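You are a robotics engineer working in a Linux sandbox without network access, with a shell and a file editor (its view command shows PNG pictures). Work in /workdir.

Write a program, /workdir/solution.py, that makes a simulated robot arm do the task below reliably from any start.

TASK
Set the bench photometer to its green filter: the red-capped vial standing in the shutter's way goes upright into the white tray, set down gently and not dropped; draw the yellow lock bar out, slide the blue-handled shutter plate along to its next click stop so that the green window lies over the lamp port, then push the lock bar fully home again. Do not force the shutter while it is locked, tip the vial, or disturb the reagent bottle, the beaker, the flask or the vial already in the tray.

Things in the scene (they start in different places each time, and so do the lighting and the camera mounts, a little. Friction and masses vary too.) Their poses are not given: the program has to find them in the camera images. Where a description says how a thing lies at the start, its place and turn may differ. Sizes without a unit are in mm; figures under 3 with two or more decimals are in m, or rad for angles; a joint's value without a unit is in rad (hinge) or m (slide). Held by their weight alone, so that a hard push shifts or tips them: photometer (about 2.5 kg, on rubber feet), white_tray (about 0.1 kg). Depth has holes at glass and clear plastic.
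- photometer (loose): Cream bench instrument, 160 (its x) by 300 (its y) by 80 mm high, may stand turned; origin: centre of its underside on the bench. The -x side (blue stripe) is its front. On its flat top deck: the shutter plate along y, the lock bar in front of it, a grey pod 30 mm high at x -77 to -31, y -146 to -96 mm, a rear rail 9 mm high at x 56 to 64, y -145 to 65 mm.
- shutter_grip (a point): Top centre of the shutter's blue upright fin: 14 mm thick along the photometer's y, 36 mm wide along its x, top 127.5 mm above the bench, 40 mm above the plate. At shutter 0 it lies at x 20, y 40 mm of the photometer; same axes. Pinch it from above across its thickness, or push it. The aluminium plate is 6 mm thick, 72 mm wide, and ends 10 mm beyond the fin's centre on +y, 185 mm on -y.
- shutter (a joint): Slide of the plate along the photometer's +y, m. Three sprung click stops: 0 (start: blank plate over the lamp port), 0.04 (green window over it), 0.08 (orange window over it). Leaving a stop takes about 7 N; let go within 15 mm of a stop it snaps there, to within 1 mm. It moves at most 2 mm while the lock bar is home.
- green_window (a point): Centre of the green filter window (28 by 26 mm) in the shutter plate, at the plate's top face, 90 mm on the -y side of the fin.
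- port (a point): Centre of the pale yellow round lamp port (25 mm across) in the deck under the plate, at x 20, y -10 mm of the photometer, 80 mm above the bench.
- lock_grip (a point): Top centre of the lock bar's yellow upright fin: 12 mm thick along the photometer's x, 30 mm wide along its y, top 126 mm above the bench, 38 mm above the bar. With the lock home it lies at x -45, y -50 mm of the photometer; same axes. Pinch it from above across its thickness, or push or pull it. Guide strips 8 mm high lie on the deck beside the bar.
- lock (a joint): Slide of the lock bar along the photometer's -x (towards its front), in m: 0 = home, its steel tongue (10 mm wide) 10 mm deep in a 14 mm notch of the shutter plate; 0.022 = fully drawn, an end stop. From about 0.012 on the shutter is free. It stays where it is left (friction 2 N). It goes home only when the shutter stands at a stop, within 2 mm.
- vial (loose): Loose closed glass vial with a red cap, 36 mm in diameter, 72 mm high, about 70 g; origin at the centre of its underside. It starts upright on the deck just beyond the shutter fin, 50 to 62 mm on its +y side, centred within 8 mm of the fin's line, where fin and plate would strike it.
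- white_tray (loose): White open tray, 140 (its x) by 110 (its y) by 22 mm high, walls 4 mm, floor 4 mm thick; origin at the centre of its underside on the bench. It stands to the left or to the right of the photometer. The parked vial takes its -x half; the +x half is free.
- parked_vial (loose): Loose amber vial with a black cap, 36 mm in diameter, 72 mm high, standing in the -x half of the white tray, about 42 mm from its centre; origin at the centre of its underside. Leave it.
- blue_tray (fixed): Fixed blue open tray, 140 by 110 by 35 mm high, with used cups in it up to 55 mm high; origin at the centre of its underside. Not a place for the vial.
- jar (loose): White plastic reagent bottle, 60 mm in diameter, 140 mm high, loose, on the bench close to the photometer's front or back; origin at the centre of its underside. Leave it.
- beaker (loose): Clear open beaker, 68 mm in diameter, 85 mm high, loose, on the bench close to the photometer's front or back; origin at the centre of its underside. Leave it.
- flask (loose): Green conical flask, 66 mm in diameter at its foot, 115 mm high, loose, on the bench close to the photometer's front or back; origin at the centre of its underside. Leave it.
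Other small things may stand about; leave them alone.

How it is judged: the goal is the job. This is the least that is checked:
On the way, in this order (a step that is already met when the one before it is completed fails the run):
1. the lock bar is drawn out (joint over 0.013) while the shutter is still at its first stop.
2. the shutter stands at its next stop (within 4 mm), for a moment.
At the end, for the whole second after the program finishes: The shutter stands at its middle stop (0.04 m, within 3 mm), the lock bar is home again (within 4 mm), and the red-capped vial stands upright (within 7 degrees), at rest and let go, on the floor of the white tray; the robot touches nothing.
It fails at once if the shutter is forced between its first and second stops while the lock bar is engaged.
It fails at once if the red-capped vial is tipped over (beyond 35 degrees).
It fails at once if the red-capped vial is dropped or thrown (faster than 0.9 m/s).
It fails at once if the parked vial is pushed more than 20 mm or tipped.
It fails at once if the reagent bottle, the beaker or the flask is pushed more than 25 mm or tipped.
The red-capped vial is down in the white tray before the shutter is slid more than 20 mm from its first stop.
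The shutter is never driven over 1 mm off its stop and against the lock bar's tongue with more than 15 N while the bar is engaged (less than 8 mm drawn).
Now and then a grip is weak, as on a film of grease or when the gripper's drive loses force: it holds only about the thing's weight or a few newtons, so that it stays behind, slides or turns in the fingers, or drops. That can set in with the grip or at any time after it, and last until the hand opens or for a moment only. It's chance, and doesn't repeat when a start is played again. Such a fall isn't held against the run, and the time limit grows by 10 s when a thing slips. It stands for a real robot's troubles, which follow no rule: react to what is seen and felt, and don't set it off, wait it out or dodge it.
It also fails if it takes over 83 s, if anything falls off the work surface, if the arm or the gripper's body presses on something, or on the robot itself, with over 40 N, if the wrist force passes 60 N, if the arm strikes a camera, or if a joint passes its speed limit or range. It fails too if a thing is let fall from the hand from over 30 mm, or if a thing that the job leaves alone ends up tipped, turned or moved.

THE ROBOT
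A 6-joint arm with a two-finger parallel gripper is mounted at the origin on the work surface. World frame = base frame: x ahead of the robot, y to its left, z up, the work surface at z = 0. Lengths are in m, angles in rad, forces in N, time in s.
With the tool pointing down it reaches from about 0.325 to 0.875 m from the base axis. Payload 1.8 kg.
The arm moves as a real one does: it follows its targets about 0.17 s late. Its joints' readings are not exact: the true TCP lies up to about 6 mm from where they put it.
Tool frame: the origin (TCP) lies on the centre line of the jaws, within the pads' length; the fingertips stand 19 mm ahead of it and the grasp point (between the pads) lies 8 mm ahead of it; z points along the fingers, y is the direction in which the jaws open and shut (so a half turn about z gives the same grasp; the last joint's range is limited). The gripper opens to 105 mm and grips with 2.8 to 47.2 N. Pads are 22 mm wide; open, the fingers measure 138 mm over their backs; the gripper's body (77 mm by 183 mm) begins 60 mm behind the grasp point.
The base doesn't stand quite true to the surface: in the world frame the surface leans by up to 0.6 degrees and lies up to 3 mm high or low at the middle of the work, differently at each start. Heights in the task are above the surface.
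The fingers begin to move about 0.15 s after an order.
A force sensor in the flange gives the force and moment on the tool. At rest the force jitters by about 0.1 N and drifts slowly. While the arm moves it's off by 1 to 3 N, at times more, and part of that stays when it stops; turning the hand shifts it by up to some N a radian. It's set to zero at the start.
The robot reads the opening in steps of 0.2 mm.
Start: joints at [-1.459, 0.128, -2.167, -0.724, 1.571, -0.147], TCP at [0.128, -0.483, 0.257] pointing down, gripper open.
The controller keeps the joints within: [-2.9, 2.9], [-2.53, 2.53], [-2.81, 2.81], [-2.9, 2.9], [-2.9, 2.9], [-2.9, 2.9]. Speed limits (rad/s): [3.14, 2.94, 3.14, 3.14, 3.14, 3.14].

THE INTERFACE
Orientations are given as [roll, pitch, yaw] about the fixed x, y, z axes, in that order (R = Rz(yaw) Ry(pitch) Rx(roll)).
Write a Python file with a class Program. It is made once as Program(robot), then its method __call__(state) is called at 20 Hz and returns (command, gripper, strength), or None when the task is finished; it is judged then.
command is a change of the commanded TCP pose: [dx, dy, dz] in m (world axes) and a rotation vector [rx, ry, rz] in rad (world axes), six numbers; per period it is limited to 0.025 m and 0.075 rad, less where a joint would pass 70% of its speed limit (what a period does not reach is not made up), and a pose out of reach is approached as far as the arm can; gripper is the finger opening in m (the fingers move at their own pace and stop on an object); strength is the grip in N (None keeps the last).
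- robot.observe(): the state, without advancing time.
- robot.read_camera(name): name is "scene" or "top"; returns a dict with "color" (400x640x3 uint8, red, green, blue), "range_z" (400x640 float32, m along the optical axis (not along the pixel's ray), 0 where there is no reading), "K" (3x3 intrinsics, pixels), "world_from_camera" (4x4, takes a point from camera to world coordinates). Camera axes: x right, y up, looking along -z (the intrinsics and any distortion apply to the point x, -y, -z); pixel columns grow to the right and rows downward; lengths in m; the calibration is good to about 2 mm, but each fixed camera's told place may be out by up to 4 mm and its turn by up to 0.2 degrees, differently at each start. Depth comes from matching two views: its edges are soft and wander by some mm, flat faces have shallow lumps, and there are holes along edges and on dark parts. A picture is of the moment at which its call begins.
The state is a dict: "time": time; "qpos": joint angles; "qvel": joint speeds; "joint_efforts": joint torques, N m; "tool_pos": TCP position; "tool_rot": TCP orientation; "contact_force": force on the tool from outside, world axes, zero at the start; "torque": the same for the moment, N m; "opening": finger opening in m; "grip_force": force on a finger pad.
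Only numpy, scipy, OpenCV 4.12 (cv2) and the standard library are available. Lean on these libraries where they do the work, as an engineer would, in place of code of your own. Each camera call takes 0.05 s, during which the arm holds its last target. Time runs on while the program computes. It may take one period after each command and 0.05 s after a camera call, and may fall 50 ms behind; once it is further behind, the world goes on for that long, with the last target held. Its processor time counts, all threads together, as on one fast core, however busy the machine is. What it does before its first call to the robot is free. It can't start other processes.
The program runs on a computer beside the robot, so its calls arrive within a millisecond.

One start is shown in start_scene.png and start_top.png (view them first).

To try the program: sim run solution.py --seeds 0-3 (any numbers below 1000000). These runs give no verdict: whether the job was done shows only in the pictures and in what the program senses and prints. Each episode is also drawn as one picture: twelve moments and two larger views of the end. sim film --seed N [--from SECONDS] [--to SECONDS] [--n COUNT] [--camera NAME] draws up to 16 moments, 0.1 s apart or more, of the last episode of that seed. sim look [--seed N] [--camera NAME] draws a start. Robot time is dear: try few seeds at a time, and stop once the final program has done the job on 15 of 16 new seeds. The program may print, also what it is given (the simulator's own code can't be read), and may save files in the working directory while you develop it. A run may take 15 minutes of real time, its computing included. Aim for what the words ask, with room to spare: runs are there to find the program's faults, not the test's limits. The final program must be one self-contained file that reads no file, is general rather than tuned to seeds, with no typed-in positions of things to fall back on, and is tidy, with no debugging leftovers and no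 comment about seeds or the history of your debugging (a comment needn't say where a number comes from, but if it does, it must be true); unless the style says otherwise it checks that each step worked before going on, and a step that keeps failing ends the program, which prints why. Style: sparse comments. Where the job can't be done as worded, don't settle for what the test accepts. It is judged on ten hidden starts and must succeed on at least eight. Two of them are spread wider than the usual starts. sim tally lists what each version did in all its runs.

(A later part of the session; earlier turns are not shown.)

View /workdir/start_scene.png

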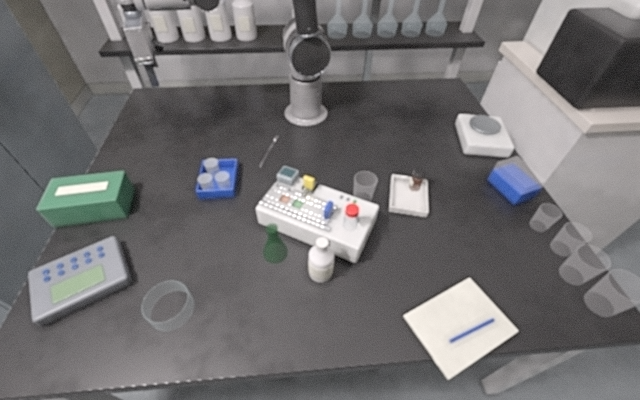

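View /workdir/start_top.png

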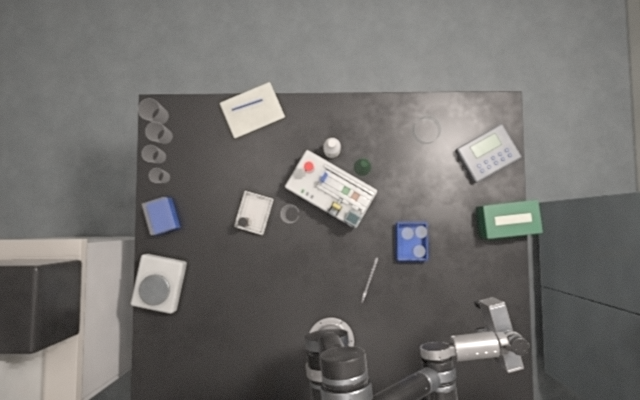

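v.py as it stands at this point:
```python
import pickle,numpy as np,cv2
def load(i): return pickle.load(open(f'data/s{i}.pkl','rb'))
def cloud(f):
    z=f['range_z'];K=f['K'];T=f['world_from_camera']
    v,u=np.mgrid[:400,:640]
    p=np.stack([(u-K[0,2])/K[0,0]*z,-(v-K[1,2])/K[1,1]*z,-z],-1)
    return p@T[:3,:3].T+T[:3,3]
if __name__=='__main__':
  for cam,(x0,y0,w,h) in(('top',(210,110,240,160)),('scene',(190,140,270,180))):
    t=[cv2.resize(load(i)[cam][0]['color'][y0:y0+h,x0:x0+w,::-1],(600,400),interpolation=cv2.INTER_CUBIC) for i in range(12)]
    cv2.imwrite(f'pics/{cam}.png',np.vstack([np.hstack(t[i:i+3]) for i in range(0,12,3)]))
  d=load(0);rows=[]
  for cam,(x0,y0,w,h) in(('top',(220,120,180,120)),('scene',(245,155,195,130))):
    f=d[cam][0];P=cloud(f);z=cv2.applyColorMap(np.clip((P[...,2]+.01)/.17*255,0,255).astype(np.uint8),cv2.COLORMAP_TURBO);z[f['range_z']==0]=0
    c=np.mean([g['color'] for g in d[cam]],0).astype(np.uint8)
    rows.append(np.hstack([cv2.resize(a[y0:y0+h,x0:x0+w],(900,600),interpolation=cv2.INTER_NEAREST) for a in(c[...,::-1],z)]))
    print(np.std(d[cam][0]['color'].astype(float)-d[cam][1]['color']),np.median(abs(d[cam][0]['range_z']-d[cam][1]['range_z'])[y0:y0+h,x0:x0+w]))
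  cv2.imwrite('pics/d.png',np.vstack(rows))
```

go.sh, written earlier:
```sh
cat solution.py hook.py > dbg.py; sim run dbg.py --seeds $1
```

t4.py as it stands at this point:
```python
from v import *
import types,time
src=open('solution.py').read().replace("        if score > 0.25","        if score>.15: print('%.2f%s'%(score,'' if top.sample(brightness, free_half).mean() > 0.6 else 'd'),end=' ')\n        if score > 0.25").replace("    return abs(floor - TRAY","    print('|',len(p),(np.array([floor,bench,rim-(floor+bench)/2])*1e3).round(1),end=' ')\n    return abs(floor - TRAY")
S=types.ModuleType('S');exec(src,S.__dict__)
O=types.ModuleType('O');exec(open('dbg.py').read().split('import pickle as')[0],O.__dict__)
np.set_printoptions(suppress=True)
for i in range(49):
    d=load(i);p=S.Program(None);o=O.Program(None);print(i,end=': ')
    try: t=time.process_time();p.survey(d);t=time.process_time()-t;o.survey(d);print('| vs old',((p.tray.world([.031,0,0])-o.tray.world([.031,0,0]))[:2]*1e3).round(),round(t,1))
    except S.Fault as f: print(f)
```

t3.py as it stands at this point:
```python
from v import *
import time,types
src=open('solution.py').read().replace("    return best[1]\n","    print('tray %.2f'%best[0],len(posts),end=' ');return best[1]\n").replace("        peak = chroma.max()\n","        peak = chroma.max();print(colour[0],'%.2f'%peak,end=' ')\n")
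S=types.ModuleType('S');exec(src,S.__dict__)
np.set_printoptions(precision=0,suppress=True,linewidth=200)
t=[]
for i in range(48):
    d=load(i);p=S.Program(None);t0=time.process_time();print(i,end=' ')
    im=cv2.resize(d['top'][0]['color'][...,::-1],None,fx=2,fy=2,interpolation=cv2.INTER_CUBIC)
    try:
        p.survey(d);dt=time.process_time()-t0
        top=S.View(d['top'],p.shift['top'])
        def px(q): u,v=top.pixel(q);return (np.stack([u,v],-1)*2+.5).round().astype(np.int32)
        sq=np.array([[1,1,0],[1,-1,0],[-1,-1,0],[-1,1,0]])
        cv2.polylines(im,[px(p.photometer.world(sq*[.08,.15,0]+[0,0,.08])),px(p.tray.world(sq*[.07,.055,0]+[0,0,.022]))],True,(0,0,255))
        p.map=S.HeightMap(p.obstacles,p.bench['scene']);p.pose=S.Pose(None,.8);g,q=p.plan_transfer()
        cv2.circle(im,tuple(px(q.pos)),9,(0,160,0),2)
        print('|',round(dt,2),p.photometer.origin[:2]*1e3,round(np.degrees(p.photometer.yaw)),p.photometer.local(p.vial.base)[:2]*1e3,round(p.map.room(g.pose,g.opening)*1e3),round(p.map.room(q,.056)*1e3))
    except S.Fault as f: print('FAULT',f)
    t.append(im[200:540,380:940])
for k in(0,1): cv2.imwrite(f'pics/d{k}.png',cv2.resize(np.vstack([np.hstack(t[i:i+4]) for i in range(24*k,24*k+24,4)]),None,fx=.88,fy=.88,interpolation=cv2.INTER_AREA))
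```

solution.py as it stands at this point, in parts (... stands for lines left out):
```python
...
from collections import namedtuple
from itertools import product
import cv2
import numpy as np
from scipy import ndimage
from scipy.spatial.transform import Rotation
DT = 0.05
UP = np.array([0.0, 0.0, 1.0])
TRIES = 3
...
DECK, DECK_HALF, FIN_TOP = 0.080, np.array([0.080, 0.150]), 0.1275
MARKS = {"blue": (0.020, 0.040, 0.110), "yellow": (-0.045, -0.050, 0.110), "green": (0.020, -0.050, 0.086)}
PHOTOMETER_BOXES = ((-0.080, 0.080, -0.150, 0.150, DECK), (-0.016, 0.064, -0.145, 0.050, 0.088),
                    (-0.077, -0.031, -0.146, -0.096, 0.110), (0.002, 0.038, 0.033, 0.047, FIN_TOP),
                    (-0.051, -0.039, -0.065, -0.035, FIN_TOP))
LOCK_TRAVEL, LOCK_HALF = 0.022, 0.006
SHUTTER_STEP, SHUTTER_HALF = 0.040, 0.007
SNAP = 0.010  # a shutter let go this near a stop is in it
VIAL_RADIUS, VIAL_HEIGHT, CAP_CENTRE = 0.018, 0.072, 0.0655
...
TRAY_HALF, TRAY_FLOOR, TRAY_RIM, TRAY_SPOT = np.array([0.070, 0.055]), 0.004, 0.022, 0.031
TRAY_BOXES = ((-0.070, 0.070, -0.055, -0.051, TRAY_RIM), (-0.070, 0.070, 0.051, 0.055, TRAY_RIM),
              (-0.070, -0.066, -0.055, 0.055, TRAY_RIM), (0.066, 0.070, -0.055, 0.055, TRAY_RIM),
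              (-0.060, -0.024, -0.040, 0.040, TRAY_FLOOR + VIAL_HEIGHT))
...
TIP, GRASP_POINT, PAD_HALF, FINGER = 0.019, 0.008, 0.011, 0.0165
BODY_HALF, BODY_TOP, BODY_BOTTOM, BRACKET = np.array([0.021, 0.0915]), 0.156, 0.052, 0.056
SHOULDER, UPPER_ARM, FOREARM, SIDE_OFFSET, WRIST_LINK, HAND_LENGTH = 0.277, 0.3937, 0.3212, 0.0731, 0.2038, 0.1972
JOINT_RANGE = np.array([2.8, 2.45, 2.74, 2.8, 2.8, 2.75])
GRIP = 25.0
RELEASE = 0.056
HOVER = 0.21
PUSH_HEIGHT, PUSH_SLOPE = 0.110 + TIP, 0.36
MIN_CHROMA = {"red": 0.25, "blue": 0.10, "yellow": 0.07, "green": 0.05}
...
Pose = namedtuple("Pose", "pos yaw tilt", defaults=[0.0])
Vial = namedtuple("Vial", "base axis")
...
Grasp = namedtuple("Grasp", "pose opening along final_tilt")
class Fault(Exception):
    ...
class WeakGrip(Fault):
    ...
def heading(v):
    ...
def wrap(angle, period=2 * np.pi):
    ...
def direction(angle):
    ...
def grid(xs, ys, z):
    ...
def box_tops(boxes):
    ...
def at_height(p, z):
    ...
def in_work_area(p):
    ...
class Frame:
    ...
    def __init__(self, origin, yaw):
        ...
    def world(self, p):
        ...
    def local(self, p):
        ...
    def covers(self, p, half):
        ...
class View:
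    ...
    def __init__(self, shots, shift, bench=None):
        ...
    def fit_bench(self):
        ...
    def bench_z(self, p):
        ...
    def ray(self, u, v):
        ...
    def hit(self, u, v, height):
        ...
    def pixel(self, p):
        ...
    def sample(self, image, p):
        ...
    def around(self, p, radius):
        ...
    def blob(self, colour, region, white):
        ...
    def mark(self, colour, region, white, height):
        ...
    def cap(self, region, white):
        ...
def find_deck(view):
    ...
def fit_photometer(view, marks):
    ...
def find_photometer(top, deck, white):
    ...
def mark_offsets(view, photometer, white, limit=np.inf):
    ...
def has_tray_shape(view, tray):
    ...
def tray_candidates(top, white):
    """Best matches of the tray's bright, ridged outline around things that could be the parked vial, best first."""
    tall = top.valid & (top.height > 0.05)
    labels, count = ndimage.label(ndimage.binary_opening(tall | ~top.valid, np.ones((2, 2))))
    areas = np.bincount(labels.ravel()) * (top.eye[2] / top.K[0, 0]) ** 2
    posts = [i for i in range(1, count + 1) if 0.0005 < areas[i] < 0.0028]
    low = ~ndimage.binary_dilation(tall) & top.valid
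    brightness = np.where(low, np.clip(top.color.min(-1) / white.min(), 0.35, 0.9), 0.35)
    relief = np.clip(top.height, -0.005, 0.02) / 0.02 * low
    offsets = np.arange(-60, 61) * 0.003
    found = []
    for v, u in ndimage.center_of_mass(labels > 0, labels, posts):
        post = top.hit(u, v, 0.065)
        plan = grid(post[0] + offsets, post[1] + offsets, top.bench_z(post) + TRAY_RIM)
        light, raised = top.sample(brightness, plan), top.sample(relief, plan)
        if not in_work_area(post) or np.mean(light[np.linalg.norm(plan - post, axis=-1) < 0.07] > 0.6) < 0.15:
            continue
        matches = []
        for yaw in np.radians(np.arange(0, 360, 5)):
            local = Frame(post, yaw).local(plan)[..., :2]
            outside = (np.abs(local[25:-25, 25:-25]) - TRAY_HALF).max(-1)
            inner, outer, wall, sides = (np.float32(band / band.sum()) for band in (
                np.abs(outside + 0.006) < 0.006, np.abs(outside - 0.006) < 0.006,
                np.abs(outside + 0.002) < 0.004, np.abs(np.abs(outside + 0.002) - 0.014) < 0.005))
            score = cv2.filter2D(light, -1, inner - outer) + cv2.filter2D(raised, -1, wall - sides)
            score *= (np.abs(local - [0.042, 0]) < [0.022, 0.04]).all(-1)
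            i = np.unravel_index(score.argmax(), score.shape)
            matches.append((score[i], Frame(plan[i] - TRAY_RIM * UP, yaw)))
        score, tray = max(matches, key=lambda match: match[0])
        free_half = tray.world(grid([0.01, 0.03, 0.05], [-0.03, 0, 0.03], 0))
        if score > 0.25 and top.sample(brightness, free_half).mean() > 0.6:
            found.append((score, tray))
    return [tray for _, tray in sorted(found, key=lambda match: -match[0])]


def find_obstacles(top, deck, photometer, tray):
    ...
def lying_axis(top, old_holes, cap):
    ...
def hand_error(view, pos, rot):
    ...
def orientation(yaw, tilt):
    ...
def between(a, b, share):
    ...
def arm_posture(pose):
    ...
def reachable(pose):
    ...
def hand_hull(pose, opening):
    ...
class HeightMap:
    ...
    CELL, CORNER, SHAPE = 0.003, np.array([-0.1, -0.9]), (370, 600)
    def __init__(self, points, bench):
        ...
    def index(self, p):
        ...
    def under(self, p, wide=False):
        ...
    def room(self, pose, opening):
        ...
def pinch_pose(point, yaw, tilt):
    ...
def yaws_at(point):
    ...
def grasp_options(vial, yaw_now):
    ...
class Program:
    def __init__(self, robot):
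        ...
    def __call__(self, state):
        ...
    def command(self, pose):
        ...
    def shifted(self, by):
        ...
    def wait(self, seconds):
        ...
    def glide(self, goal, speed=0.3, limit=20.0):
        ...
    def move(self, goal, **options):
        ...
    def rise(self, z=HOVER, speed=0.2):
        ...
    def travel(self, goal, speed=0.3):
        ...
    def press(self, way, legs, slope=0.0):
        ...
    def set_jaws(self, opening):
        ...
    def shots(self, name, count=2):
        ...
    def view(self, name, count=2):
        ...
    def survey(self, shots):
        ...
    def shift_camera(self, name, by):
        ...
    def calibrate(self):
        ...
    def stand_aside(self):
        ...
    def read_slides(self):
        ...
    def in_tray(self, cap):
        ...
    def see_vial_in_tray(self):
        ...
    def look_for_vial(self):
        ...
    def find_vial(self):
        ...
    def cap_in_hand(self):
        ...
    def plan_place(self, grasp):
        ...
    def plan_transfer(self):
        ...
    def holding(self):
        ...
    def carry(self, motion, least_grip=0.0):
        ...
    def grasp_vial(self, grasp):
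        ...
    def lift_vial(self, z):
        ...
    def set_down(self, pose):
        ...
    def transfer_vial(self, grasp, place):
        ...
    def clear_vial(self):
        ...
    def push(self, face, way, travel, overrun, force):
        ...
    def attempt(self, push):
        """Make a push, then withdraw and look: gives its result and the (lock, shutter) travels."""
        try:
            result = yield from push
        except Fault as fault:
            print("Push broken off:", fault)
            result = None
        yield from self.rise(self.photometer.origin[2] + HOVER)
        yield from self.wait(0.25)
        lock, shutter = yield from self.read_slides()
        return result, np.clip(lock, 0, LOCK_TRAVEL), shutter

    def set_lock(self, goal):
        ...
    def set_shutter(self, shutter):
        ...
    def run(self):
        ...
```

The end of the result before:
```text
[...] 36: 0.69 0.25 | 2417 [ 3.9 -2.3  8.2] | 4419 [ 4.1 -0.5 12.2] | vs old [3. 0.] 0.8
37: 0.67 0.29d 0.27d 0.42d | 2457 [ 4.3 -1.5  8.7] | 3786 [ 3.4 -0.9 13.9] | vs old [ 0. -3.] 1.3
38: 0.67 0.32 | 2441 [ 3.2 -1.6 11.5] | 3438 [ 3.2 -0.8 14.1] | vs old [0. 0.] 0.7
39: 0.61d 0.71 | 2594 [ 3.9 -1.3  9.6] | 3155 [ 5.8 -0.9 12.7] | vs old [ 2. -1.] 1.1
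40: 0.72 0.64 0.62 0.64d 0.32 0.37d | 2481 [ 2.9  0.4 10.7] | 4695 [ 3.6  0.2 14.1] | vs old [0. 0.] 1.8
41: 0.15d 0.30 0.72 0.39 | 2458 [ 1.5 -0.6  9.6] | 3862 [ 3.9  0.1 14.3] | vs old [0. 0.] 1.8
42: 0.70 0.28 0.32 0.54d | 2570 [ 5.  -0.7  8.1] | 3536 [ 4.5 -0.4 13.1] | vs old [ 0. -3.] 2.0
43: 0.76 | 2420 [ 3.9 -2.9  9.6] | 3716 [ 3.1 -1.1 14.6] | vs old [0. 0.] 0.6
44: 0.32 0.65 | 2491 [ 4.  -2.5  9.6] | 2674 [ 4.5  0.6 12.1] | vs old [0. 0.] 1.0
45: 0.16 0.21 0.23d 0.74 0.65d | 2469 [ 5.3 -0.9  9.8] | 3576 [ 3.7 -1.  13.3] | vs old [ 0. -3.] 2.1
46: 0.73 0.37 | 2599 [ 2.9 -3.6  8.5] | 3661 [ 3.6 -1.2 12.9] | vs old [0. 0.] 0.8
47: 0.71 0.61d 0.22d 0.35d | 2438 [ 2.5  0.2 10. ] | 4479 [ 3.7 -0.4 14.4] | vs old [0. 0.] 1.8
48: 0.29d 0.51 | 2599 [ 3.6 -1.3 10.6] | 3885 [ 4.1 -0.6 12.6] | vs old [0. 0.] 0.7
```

```bash
cd /workdir; python3 - <<'E'
s=open('solution.py').read()
a=s[s.index("        free_half = tray.world"):s.index("            found.append((score, tray))")]
s=s.replace(a,'''        free_half = tray.world(grid(np.linspace(0.015, 0.055, 8), np.linspace(-0.04, 0.04, 16), TRAY_FLOOR))
        colour = np.median(top.sample(top.color / white, free_half), (0, 1))
        if score > 0.25 and colour.min() > max(0.5, 0.85 * colour.max()) and top.sample(low, free_half).mean() > 0.8:
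''')
open('solution.py','w').write(s)
t=open('t4.py').read()
t=t.replace('''print('%.2f%s'%(score,'' if top.sample(brightness, free_half).mean() > 0.6 else 'd'),end=' ')''','''print('[%.2f %.2f %.2f %.2f]'%(score,colour.min(),colour.min()/colour.max(),top.sample(low, free_half).mean()),end=' ')''').replace("score>.15","score>.25")
open('t4.py','w').write(t)
E
python3 t4.py | sed 's/| [0-9]* \[[^]]*\]//g'
```

```text
0: [0.70 0.63 0.61 0.56] [0.71 0.78 0.78 0.24] [0.65 1.06 0.99 1.00] [0.35 1.09 0.94 0.00]   | vs old [0. 0.] 1.4
1: [0.64 1.08 0.97 1.00] [0.27 0.61 0.99 1.00] [0.28 0.61 0.99 1.00]   | vs old [3. 0.] 1.3
2: [0.67 0.65 0.58 0.58] [0.67 0.65 0.58 0.59] [0.67 0.85 0.79 0.23] [0.74 1.12 0.99 1.00] [0.46 1.09 0.97 0.00] [0.41 1.25 0.98 0.16]   | vs old [0. 0.] 2.6
3: [0.74 1.04 0.97 1.00] [0.29 0.61 0.97 0.99] [0.52 0.79 0.98 0.07]   | vs old [-0. -3.] 1.3
4: [0.37 0.86 0.96 1.00] [0.66 1.18 0.98 1.00] [0.48 1.15 0.97 0.18] [0.48 1.14 0.97 0.33]   | vs old [ 0. -3.] 1.7
5: [0.59 1.25 0.99 1.00] [0.29 0.59 0.97 1.00] [0.29 0.61 0.97 1.00] [0.35 1.31 0.96 0.00] [0.39 1.31 0.96 0.24]   | vs old [ 3. -3.] 1.6
6: [0.62 0.60 0.59 0.62] [0.62 0.59 0.59 0.64] [0.32 0.79 0.96 1.00] [0.62 0.82 0.81 0.31] [0.62 1.16 0.99 1.00] [0.36 1.16 0.99 0.21]   | vs old [3. 0.] 2.7
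7: [0.64 1.05 0.99 1.00]   | vs old [0. 0.] 0.6
8: [0.70 0.93 0.95 1.00] [0.50 0.74 0.95 0.01] [0.38 0.74 0.95 0.03]   | vs old [0. 0.] 1.2
9: [0.60 0.82 0.79 0.25] [0.66 1.09 1.00 1.00] [0.27 0.60 0.98 1.00]   | vs old [0. 0.] 1.3
10: [0.66 0.97 0.99 1.00]   | vs old [3. 0.] 0.6
11: [0.70 1.00 0.97 1.00] [0.30 0.93 1.00 1.00]   | vs old [0. 0.] 0.8
12: [0.67 0.69 0.65 0.59] [0.65 0.69 0.65 0.58] [0.65 0.80 0.78 0.24] [0.73 1.05 0.99 1.00] [0.29 1.19 1.00 0.49] [0.45 1.26 0.98 0.01] [0.38 0.61 0.97 1.00]   | vs old [ 0. -3.] 3.3
13: [0.29 0.74 0.96 1.00] [0.68 0.99 0.99 1.00] [0.52 0.60 0.97 0.00] [0.49 0.92 0.99 0.07]   | vs old [0. 0.] 2.0
14: [0.54 1.06 0.97 1.00]   | vs old [0. 0.] 1.6
15: [0.65 1.05 0.97 1.00] [0.33 0.63 0.97 1.00]   | vs old [3. 0.] 1.2
16: [0.77 0.98 0.98 1.00] [0.66 0.78 0.78 0.23]   | vs old [0. 0.] 0.7
17: [0.25 0.70 0.94 1.00] [0.63 1.04 0.99 1.00] [0.45 0.75 0.99 0.18] [0.40 0.90 0.98 0.13]   | vs old [ 1. -3.] 1.8
18: [0.71 0.98 0.97 1.00] [0.45 1.03 0.99 0.23]   | vs old [ 3. -3.] 0.7
19: [0.60 1.09 0.97 1.00] [0.27 0.78 0.99 1.00] [0.57 0.73 0.99 0.11]   | vs old [0. 0.] 1.6
20: [0.67 0.93 0.97 1.00] [0.57 0.70 0.97 0.01] [0.58 0.69 0.98 0.01]   | vs old [0. 0.] 1.3
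21: [0.28 0.95 0.79 0.06] [0.67 1.04 0.97 1.00] [0.62 0.82 0.80 0.24] [0.44 1.20 0.97 0.06]   | vs old [0. 0.] 1.8
22: [0.70 0.92 0.99 1.00]   | vs old [ 0. -3.] 0.6
23: [0.80 0.98 0.99 1.00] [0.57 0.71 0.98 0.15]   | vs old [0. 0.] 0.9
24: [0.32 0.79 0.99 1.00] [0.62 1.06 0.99 1.00]   | vs old [0. 0.] 0.7
25: [0.59 0.68 0.62 0.63] [0.59 0.69 0.62 0.62] [0.58 0.77 0.75 0.32] [0.73 1.06 1.00 1.00]   | vs old [ 0. -3.] 2.1
26: [0.65 1.12 0.98 1.00] [0.30 0.54 0.97 1.00] [0.34 0.85 0.96 0.01] [0.55 0.84 0.96 0.04]   | vs old [ 0. -3.] 1.3
27: [0.76 1.03 0.97 1.00] [0.45 1.03 0.99 0.32]   | vs old [0. 0.] 1.1
28: [0.34 0.98 0.99 1.00] [0.63 1.20 0.99 1.00] [0.44 0.81 0.97 0.09]   | vs old [0. 0.] 1.3
29: [0.73 1.03 0.98 1.00]   | vs old [0. 0.] 1.0
30: [0.29 0.59 0.62 0.04] [0.67 0.96 0.99 1.00]   | vs old [-0. -3.] 1.3
31: [0.53 1.10 0.97 1.00] [0.26 0.62 0.95 1.00] [0.46 1.10 0.95 0.24]   | vs old [0. 0.] 1.6
32: [0.64 0.99 0.99 1.00] [0.30 0.65 0.97 1.00] [0.51 0.94 0.98 0.20]   | vs old [0. 0.] 1.5
33: [0.69 1.11 0.96 1.00] [0.48 1.24 0.93 0.09] [0.48 1.24 0.95 0.02]   | vs old [0. 0.] 1.1
34: [0.77 1.11 0.99 1.00] [0.30 0.85 0.98 1.00] [0.60 0.81 0.97 0.09]   | vs old [0. 0.] 1.1
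35: [0.64 0.91 0.99 1.00] [0.52 0.93 0.98 0.06]   | vs old [0. 0.] 0.7
36: [0.69 0.99 1.00 1.00] [0.25 0.62 0.95 1.00]   | vs old [3. 0.] 0.7
37: [0.67 1.09 0.99 1.00] [0.29 0.59 0.99 1.00] [0.27 0.58 0.99 1.00] [0.42 0.73 0.97 0.05]   | vs old [ 0. -3.] 1.2
38: [0.67 1.12 0.98 1.00] [0.32 0.70 0.98 1.00]   | vs old [0. 0.] 0.7
39: [0.61 0.79 0.82 0.29] [0.71 1.00 0.98 1.00]   | vs old [ 2. -1.] 1.0
40: [0.72 1.11 0.98 1.00] [0.64 0.84 0.71 0.57] [0.62 0.84 0.71 0.56] [0.64 0.89 0.77 0.28] [0.32 0.68 0.97 1.00] [0.37 1.35 0.96 0.04]   | vs old [0. 0.] 1.7
41: [0.30 0.68 0.98 1.00] [0.72 0.96 0.99 1.00] [0.39 0.69 0.98 1.00]   | vs old [0. 0.] 1.8
42: [0.70 1.03 0.99 1.00] [0.28 0.70 0.97 1.00] [0.32 0.70 0.97 1.00] [0.54 0.78 0.96 0.01]   | vs old [ 0. -3.] 1.6
43: [0.76 0.96 0.99 1.00]   | vs old [0. 0.] 0.6
44: [0.32 0.64 0.96 1.00] [0.65 0.96 0.95 1.00]   | vs old [0. 0.] 1.1
45: [0.74 1.08 0.98 1.00] [0.65 0.85 0.82 0.23]   | vs old [ 0. -3.] 2.7
46: [0.73 0.97 0.96 1.00] [0.37 0.95 0.96 1.00]   | vs old [0. 0.] 0.8
47: [0.71 0.98 0.99 1.00] [0.61 0.78 0.82 0.22] [0.35 0.53 0.95 1.00]   | vs old [0. 0.] 2.2
48: [0.29 0.51 0.96 1.00] [0.51 1.11 0.94 1.00]   | vs old [0. 0.] 0.8
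```

```bash
cd /workdir; python3 - <<'E'
from v import *
import solution as S
n=bad=0
for i in range(49):
    d=load(i);top=S.View(d['top'],np.zeros(3));sc=S.View(d['scene'],np.zeros(3));_,w=S.find_deck(top)
    for t in S.tray_candidates(top,w)[1:]:
        n+=1;bad+=bool(S.has_tray_shape(top,t) and S.has_tray_shape(sc,S.Frame(S.at_height(t.origin,sc.bench_z(t.origin)),t.yaw)))
print('impostors',n,'passing shape check',bad)
E
sim run solution.py --seeds 4007-4007 | grep -v drawn; sim run solution.py --seeds 5000-5007 | grep -v drawn
```

```text
impostors 33 passing shape check 0
seed 4007: ran (46.37 s, 0.67 s of it while the program computed)
  peaks (forces smoothed over 0.04 s; joint_speed as a share of its limit): {'wrist_N': 13.34, 'joint_speed': 0.39}
  printed:
    Done: vial in the tray, green filter set, lock home.
1 run
seed 5000: ran (47.5 s, 1.4 s of it while the program computed)
  peaks (forces smoothed over 0.04 s; joint_speed as a share of its limit): {'wrist_N': 18.04, 'joint_speed': 0.31}
  printed:
    Done: vial in the tray, green filter set, lock home.
seed 5001: ran (42.71 s, 1.11 s of it while the program computed)
  peaks (forces smoothed over 0.04 s; joint_speed as a share of its limit): {'wrist_N': 14.63, 'joint_speed': 0.19}
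  printed:
    Done: vial in the tray, green filter set, lock home.
seed 5002: ran (48.13 s, 1.03 s of it while the program computed)
  peaks (forces smoothed over 0.04 s; joint_speed as a share of its limit): {'wrist_N': 12.18, 'joint_speed': 0.25}
  printed:
    The photometer has slid on the bench.
    The photometer has slid on the bench.
    Done: vial in the tray, green filter set, lock home.
seed 5003: ran (45.11 s, 0.76 s of it while the program computed)
  peaks (forces smoothed over 0.04 s; joint_speed as a share of its limit): {'wrist_N': 11.54, 'joint_speed': 0.3}
  printed:
    Done: vial in the tray, green filter set, lock home.
seed 5004: ran (42.53 s, 0.53 s of it while the program computed)
  peaks (forces smoothed over 0.04 s; joint_speed as a share of its limit): {'wrist_N': 17.2, 'joint_speed': 0.31}
  printed:
    Done: vial in the tray, green filter set, lock home.
seed 5005: ran (42.48 s, 1.53 s of it while the program computed)
  peaks (forces smoothed over 0.04 s; joint_speed as a share of its limit): {'wrist_N': 15.75, 'joint_speed': 0.24}
  printed:
    Done: vial in the tray, green filter set, lock home.
seed 5006: ran (45.61 s, 1.01 s of it while the program computed)
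  peaks (forces smoothed over 0.04 s; joint_speed as a share of its limit): {'wrist_N': 12.64, 'joint_speed': 0.39}
  printed:
    Done: vial in the tray, green filter set, lock home.
seed 5007: ran (43.18 s, 0.62 s of it while the program computed)
  peaks (forces smoothed over 0.04 s; joint_speed as a share of its limit): {'wrist_N': 11.48, 'joint_speed': 0.36}
  printed:
    Done: vial in the tray, green filter set, lock home.
8 run
```

```bash
cd /workdir; sh go.sh 5002-5002 | tee o.txt; k=$(grep -o 'log [0-9]*' o.txt | cut -d' ' -f2); python3 - $k <<'E'
import sys
from v import *
log,pics,a,fr=pickle.load(open(f'data/r{sys.argv[1]}.pkl','rb'))
print([(round(t,1),m) for t,m,f in pics],np.degrees(fr[0][1]))
sc=[f for t,m,f in pics if m=='scene']
cv2.imwrite('pics/d.png',np.hstack([cv2.resize(f['color'][110:300,220:420,::-1],None,fx=2.5,fy=2.5,interpolation=cv2.INTER_CUBIC) for f in(sc[0],sc[-7],sc[-4],sc[-1])]))
E
```

View /workdir/pics/d.png

```text
seed 5002: ran (47.93 s, 0.62 s of it while the program computed)
  peaks (forces smoothed over 0.04 s; joint_speed as a share of its limit): {'wrist_N': 12.17, 'joint_speed': 0.25}
  printed:
    hand error [-0.6164  0.9576  5.2894]
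    plan [34.  0. 20.  0.] 0.066 0.04 0.018000000000000002 0.018000000000000002
    cap_in_hand 15.8
    cap_in_hand 17.0
    in tray [34.3381 -0.3882 70.0691]
       yellow [-22.1748   0.4691]
    push [0.1, 20.7, -0.1]
       yellow [-23.9709 -15.9963]
    The photometer has slid on the bench.
    push [None, 22.0, 55.7]
       yellow [-22.4884  16.0671]
    The photometer has slid on the bench.
    push [None, 21.8, 36.6]
       yellow [-0.4196 -0.187 ]
    push [0.1, 0.0, 39.2]
    Done: vial in the tray, green filter set, lock home.
    log 43530 t 46.475
seed 5002 drawn, picture: /workdir/pics/film_116_5002.png
1 run
[(0.0, 'scene'), (0.0, 'scene'), (0.0, 'scene'), (0.0, 'top'), (0.0, 'top'), (0.0, 'top'), (32.9, 'scene'), (32.9, 'scene'), (38.8, 'scene'), (38.8, 'scene'), (38.8, 'scene'), (46.5, 'scene'), (46.5, 'scene'), (46.5, 'scene')] -45.97879140461456
```

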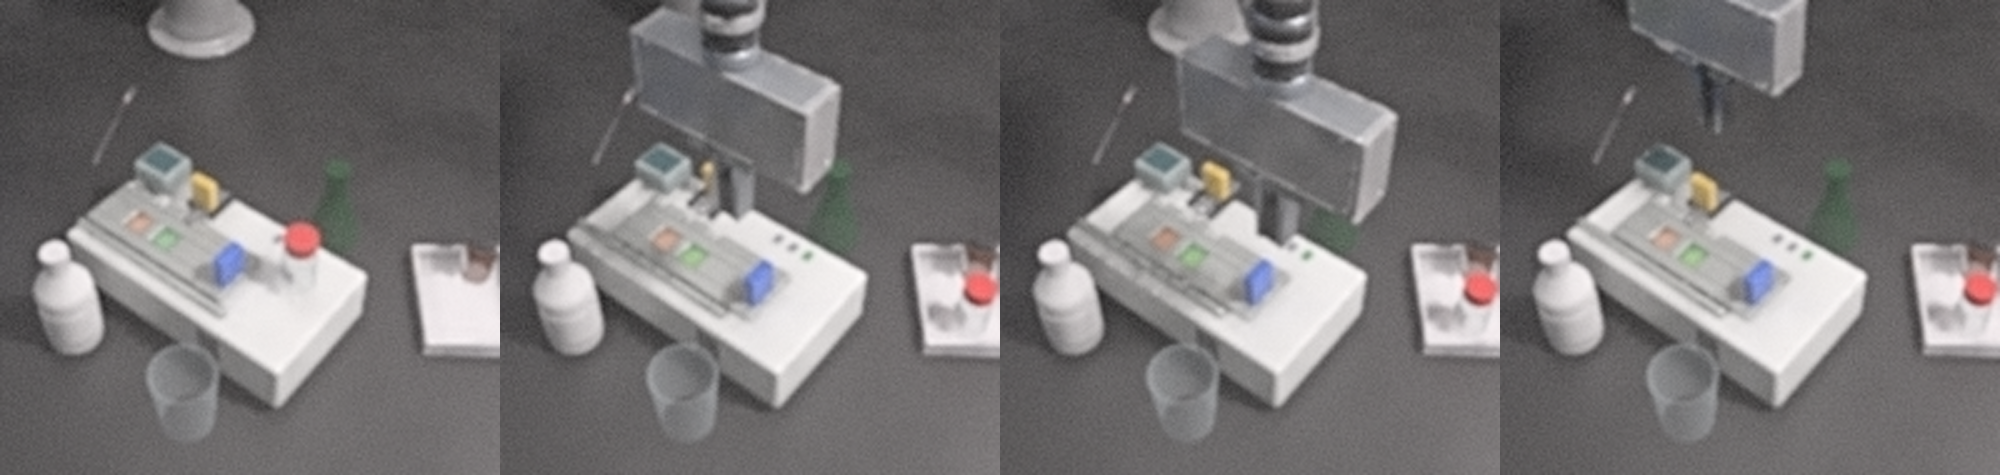

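```bash
cd /workdir; python3 - <<'E'
s=open('solution.py').read()
a='''        yield from self.rise(self.photometer.origin[2] + HOVER)
        yield from self.wait(0.25)
'''
assert a in s
s=s.replace(a,'''        lookout = self.photometer.world([-DECK_HALF[0], MARKS["yellow"][1], HOVER])
        yield from self.rise(lookout[2])
        yield from self.move(self.pose._replace(pos=lookout))
''').replace("then withdraw and look: gives its result","then look with the hand clear of the marks: gives its result")
open('solution.py','w').write(s)
E
sim run solution.py --seeds 5002-5002 | grep -v drawn;  sim run solution.py --seeds 6000-6007 | grep -v drawn
```

```text
seed 5002: ran (43.93 s, 1.27 s of it while the program computed)
  peaks (forces smoothed over 0.04 s; joint_speed as a share of its limit): {'wrist_N': 12.44, 'joint_speed': 0.22}
  printed:
    Done: vial in the tray, green filter set, lock home.
1 run
seed 6000: ran (43.84 s, 1.04 s of it while the program computed)
  peaks (forces smoothed over 0.04 s; joint_speed as a share of its limit): {'wrist_N': 11.5, 'joint_speed': 0.3}
  printed:
    Done: vial in the tray, green filter set, lock home.
seed 6001: ran (43.42 s, 0.32 s of it while the program computed)
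  peaks (forces smoothed over 0.04 s; joint_speed as a share of its limit): {'wrist_N': 12.11, 'joint_speed': 0.26}
  printed:
    Done: vial in the tray, green filter set, lock home.
seed 6002: ran (56.55 s, 2.3 s of it while the program computed)
  peaks (forces smoothed over 0.04 s; joint_speed as a share of its limit): {'wrist_N': 12.68, 'joint_speed': 0.36}
  printed:
    Looking for the vial again: the vial slipped from the fingers
    Done: vial in the tray, green filter set, lock home.
seed 6003: ran (46.73 s, 1.02 s of it while the program computed)
  peaks (forces smoothed over 0.04 s; joint_speed as a share of its limit): {'wrist_N': 19.7, 'joint_speed': 0.25}
  printed:
    Done: vial in the tray, green filter set, lock home.
seed 6004: ran (44.29 s, 0.79 s of it while the program computed)
  peaks (forces smoothed over 0.04 s; joint_speed as a share of its limit): {'wrist_N': 11.76, 'joint_speed': 0.31}
  printed:
    Done: vial in the tray, green filter set, lock home.
seed 6005: ran (45.56 s, 0.71 s of it while the program computed)
  peaks (forces smoothed over 0.04 s; joint_speed as a share of its limit): {'wrist_N': 15.88, 'joint_speed': 0.33}
  printed:
    Done: vial in the tray, green filter set, lock home.
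seed 6006: ran (45.87 s, 0.52 s of it while the program computed)
  peaks (forces smoothed over 0.04 s; joint_speed as a share of its limit): {'wrist_N': 13.15, 'joint_speed': 0.36}
  printed:
    Done: vial in the tray, green filter set, lock home.
seed 6007: ran (45.29 s, 0.64 s of it while the program computed)
  peaks (forces smoothed over 0.04 s; joint_speed as a share of its limit): {'wrist_N': 11.21, 'joint_speed': 0.44}
  printed:
    Done: vial in the tray, green filter set, lock home.
8 run
```

```bash
cd /workdir; sim run solution.py --seeds 6008-6015 | grep -v drawn; python3 - <<'E'
import cv2,glob,numpy as np
fs=[sorted(glob.glob(f'pics/film_*_{s}.png'),key=lambda f:int(f.split('_')[1]))[-1] for s in list(range(6000,6016))+[4007,5002]]
for k,(p,q) in enumerate(((0,8),(8,18))):
    t=[]
    for f in fs[p:q]:
        im=cv2.imread(f)
        a=cv2.resize(im[70:175,30:270],(500,262),interpolation=cv2.INTER_CUBIC)
        b=cv2.resize(im[815:1025,660:1140],(500,262),interpolation=cv2.INTER_CUBIC)
        x=np.hstack([a,b]);cv2.putText(x,f[-8:-4],(5,20),0,.7,(0,255,255),2);t.append(x)
    cv2.imwrite(f'pics/d{k}.png',np.vstack([np.hstack(t[i:i+2]) for i in range(0,len(t),2)]))
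E
sim tally | tail -3; sim film --seed 6002 --from 9 --to 16 --n 12
```

View /workdir/pics/d0.png

View /workdir/pics/d1.png

```text
seed 6008: ran (46.21 s, 1.11 s of it while the program computed)
  peaks (forces smoothed over 0.04 s; joint_speed as a share of its limit): {'wrist_N': 12.89, 'joint_speed': 0.37}
  printed:
    Done: vial in the tray, green filter set, lock home.
seed 6009: ran (55.73 s, 1.32 s of it while the program computed)
  peaks (forces smoothed over 0.04 s; joint_speed as a share of its limit): {'wrist_N': 12.59, 'joint_speed': 0.48}
  printed:
    Looking for the vial again: the grip on the vial went weak
    Done: vial in the tray, green filter set, lock home.
seed 6010: ran (56.83 s, 0.68 s of it while the program computed)
  peaks (forces smoothed over 0.04 s; joint_speed as a share of its limit): {'wrist_N': 16.23, 'joint_speed': 0.5}
  printed:
    Looking for the vial again: the grip on the vial went weak
    Done: vial in the tray, green filter set, lock home.
seed 6011: ran (46.93 s, 1.48 s of it while the program computed)
  peaks (forces smoothed over 0.04 s; joint_speed as a share of its limit): {'wrist_N': 12.39, 'joint_speed': 0.22}
  printed:
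    Done: vial in the tray, green filter set, lock home.
seed 6012: ran (58.28 s, 1.23 s of it while the program computed)
  peaks (forces smoothed over 0.04 s; joint_speed as a share of its limit): {'wrist_N': 15.32, 'joint_speed': 0.37}
  printed:
    Looking for the vial again: the grip on the vial went weak
    Done: vial in the tray, green filter set, lock home.
seed 6013: ran (47.32 s, 1.32 s of it while the program computed)
  peaks (forces smoothed over 0.04 s; joint_speed as a share of its limit): {'wrist_N': 13.54, 'joint_speed': 0.36}
  printed:
    Done: vial in the tray, green filter set, lock home.
seed 6014: ran (43.63 s, 1.12 s of it while the program computed)
  peaks (forces smoothed over 0.04 s; joint_speed as a share of its limit): {'wrist_N': 12.67, 'joint_speed': 0.27}
  printed:
    Done: vial in the tray, green filter set, lock home.
seed 6015: ran (46.28 s, 0.78 s of it while the program computed)
  peaks (forces smoothed over 0.04 s; joint_speed as a share of its limit): {'wrist_N': 12.38, 'joint_speed': 0.29}
  printed:
    Done: vial in the tray, green filter set, lock home.
8 run
version 17, solution.py: 9 runs, on seeds 4007,5000-5007; peak wrist force 18 N, highest fall 0 mm, largest shift of a thing to be left alone 0 mm
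version 18, dbg.py: 1 runs, on seeds 5002; peak wrist force 12 N, highest fall 0 mm, largest shift of a thing to be left alone 0 mm
version 19, solution.py as it stands: 17 runs, on seeds 5002,6000-6015; peak wrist force 20 N, highest fall 0 mm, largest shift of a thing to be left alone 0 mm
picture: /workdir/pics/part_2_6002.png
```

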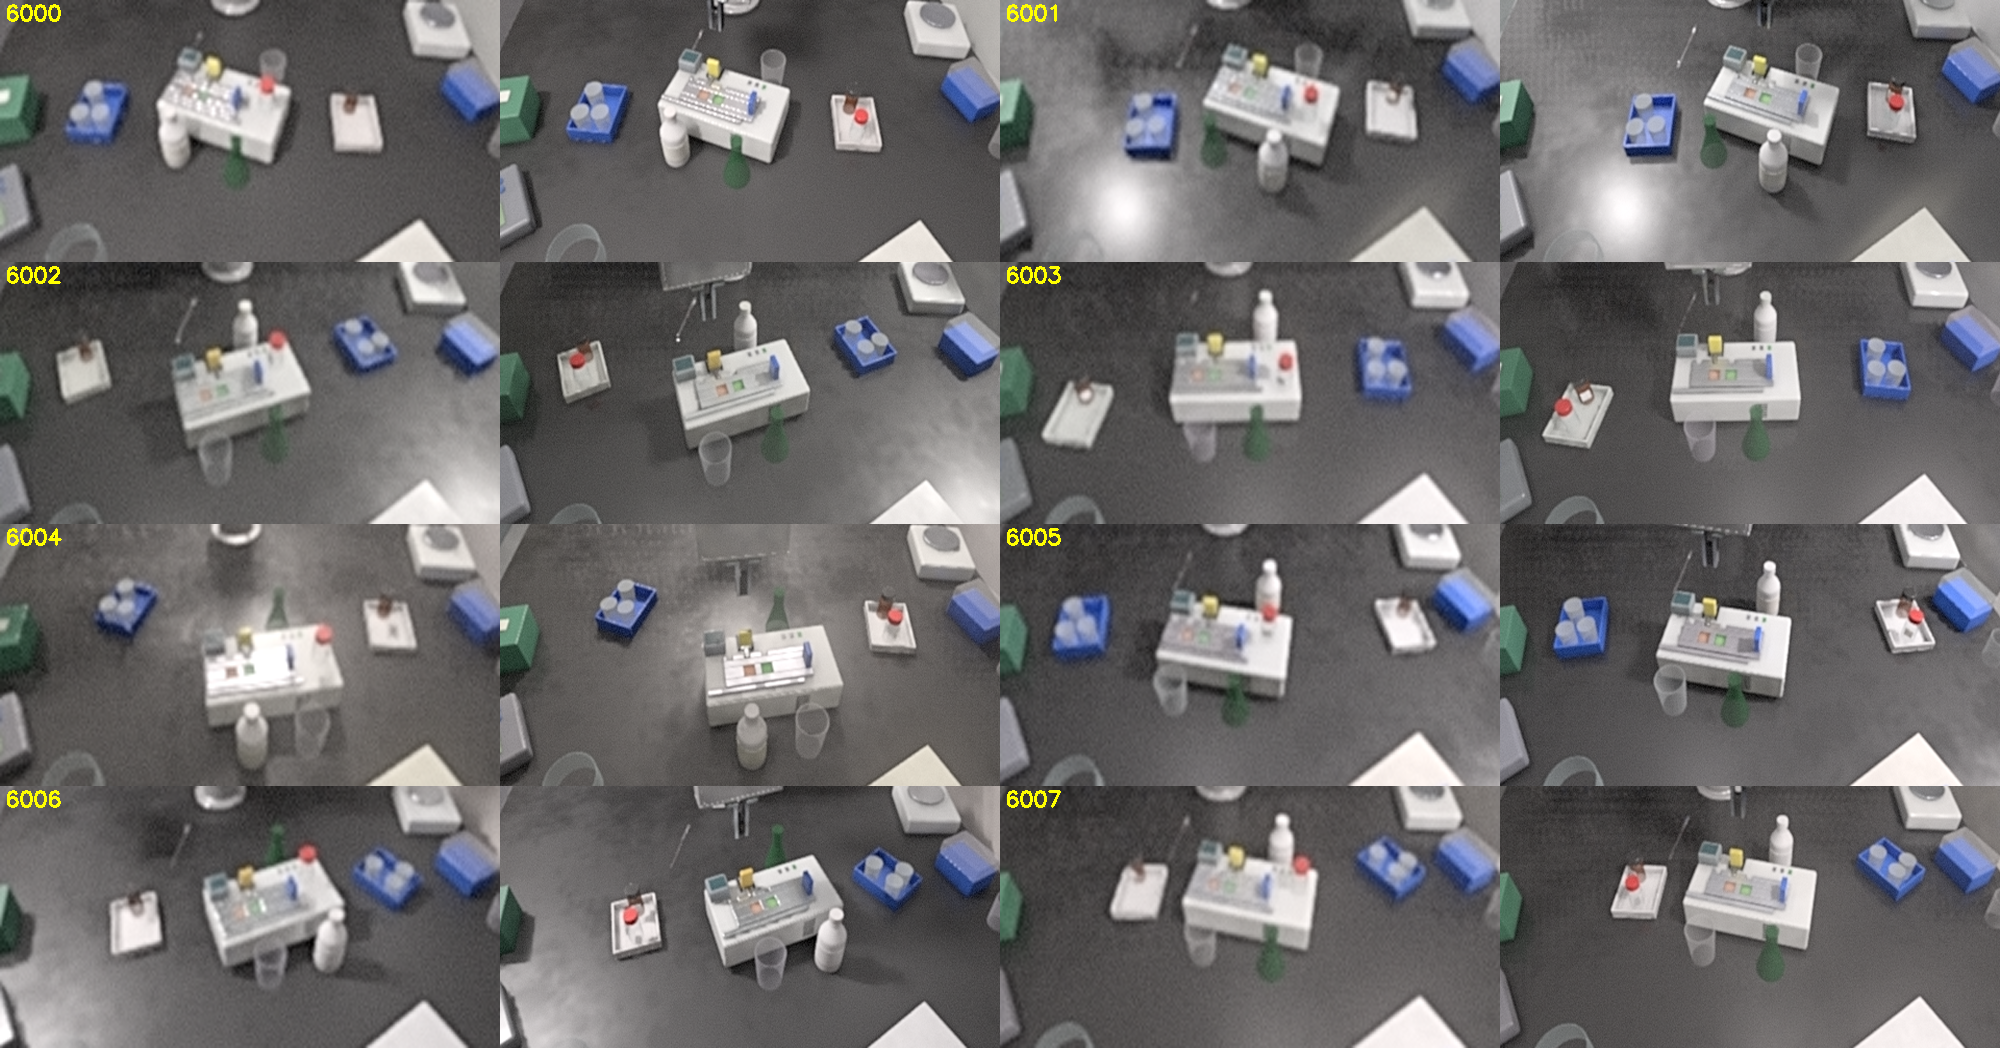

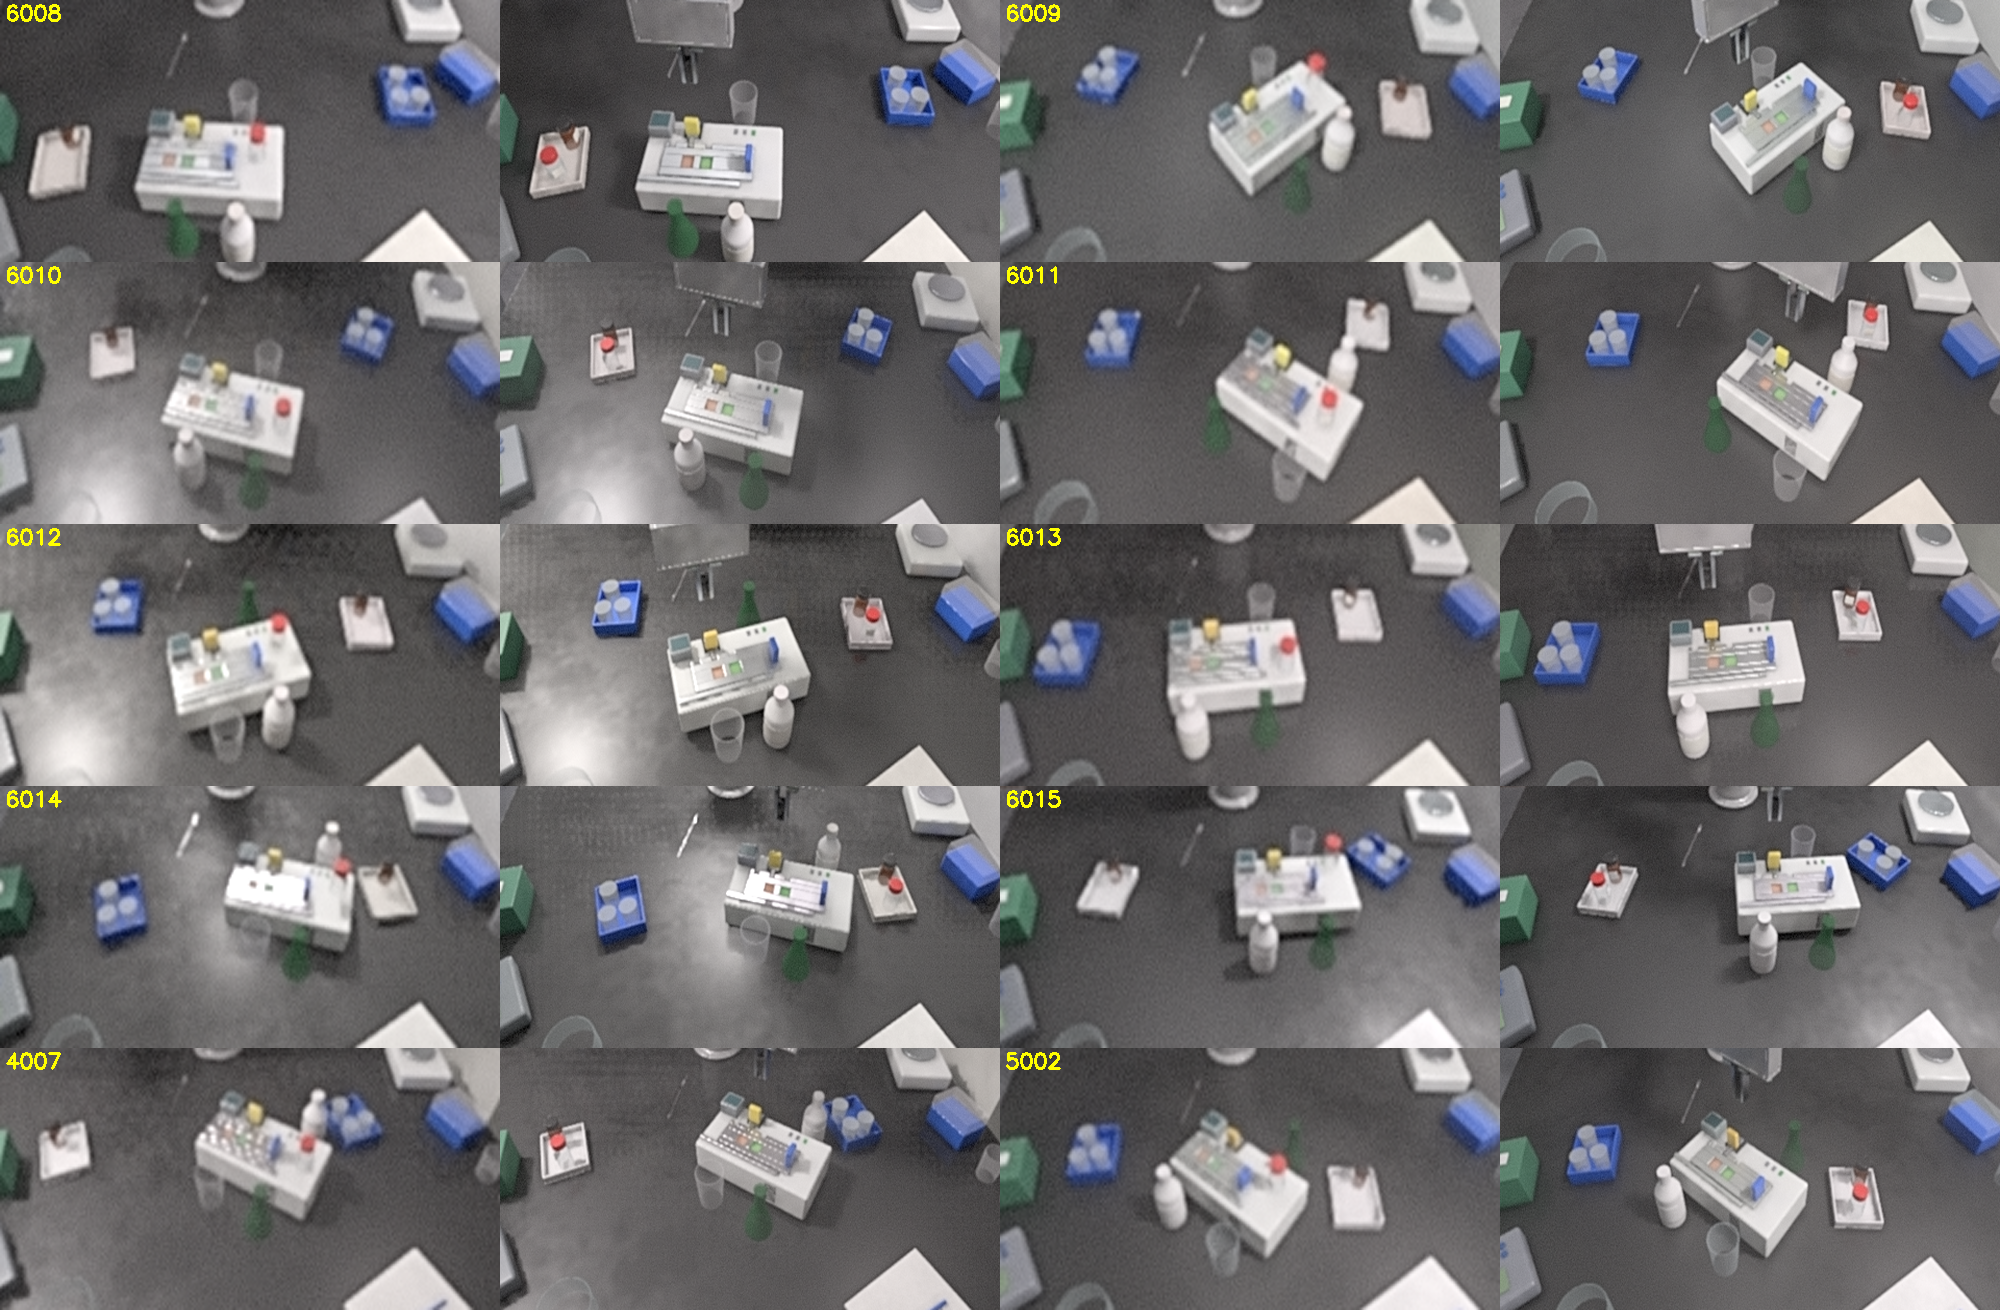

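View /workdir/pics/part_2_6002.png

```bash
cd /workdir; grep -nE "print|open\(|seed|#" solution.py; python3 - <<'E'
import re,ast
s=open('solution.py').read()
names=set(re.findall(r'\b[A-Z][A-Z_]{2,}\b',s))|set(re.findall(r'def (\w+)',s))
print('unused:',[n for n in names if len(re.findall(r'\b'+n+r'\b',s))<2], len(s.splitlines()))
E
rm -rf data __pycache__ a?.py t?.py p1.py e1.py v.py lg.py cap.py caplog hook.py inj.py dbg.py go.sh o.txt; ls
```

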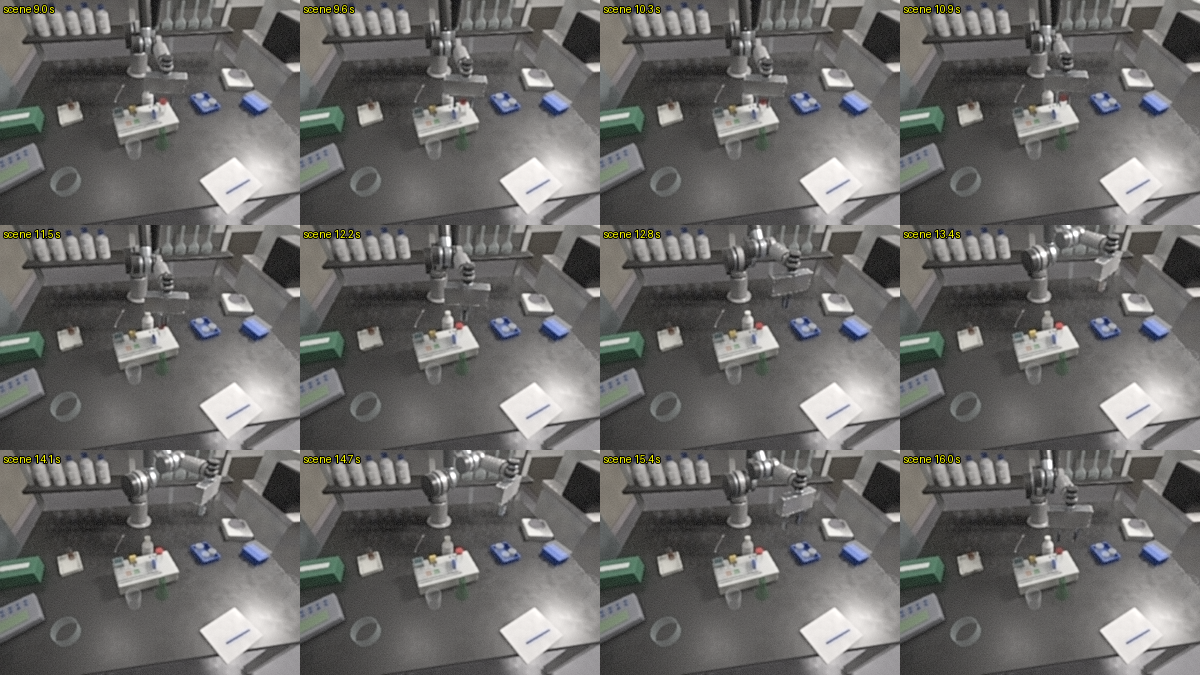

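```text
14:# Photometer frame, with shutter and lock at 0.
22:SNAP = 0.010  # a shutter let go this near a stop is in it
26:# Tray frame; the last box is wherever the parked vial may stand.
32:# Tool frame and arm links.
45:# `tilt` swings the fingers from straight down towards the heading `yaw` of the tool's x.
48:# `along`: height of the grasp point on the vial; `final_tilt`: the tilt at which the vial is upright.
441:            print("Stopped:", fault)
444:    # Motion
517:    # Seeing
597:                            print("The photometer has slid on the bench.")
657:    # The vial
751:                print("Looking for the vial again:", fault)
757:    # The slides, pushed with the shut fingers
784:            print("Push broken off:", fault)
801:                # The end stop places the photometer better than the cameras do.
837:        print("Done: vial in the tray, green filter set, lock home.")
unused: ['MORPH_ELLIPSE', '__call__', 'INTER_LINEAR', 'MORPH_CLOSE'] 837
pics
solution.py
start_scene.png
start_top.png
```

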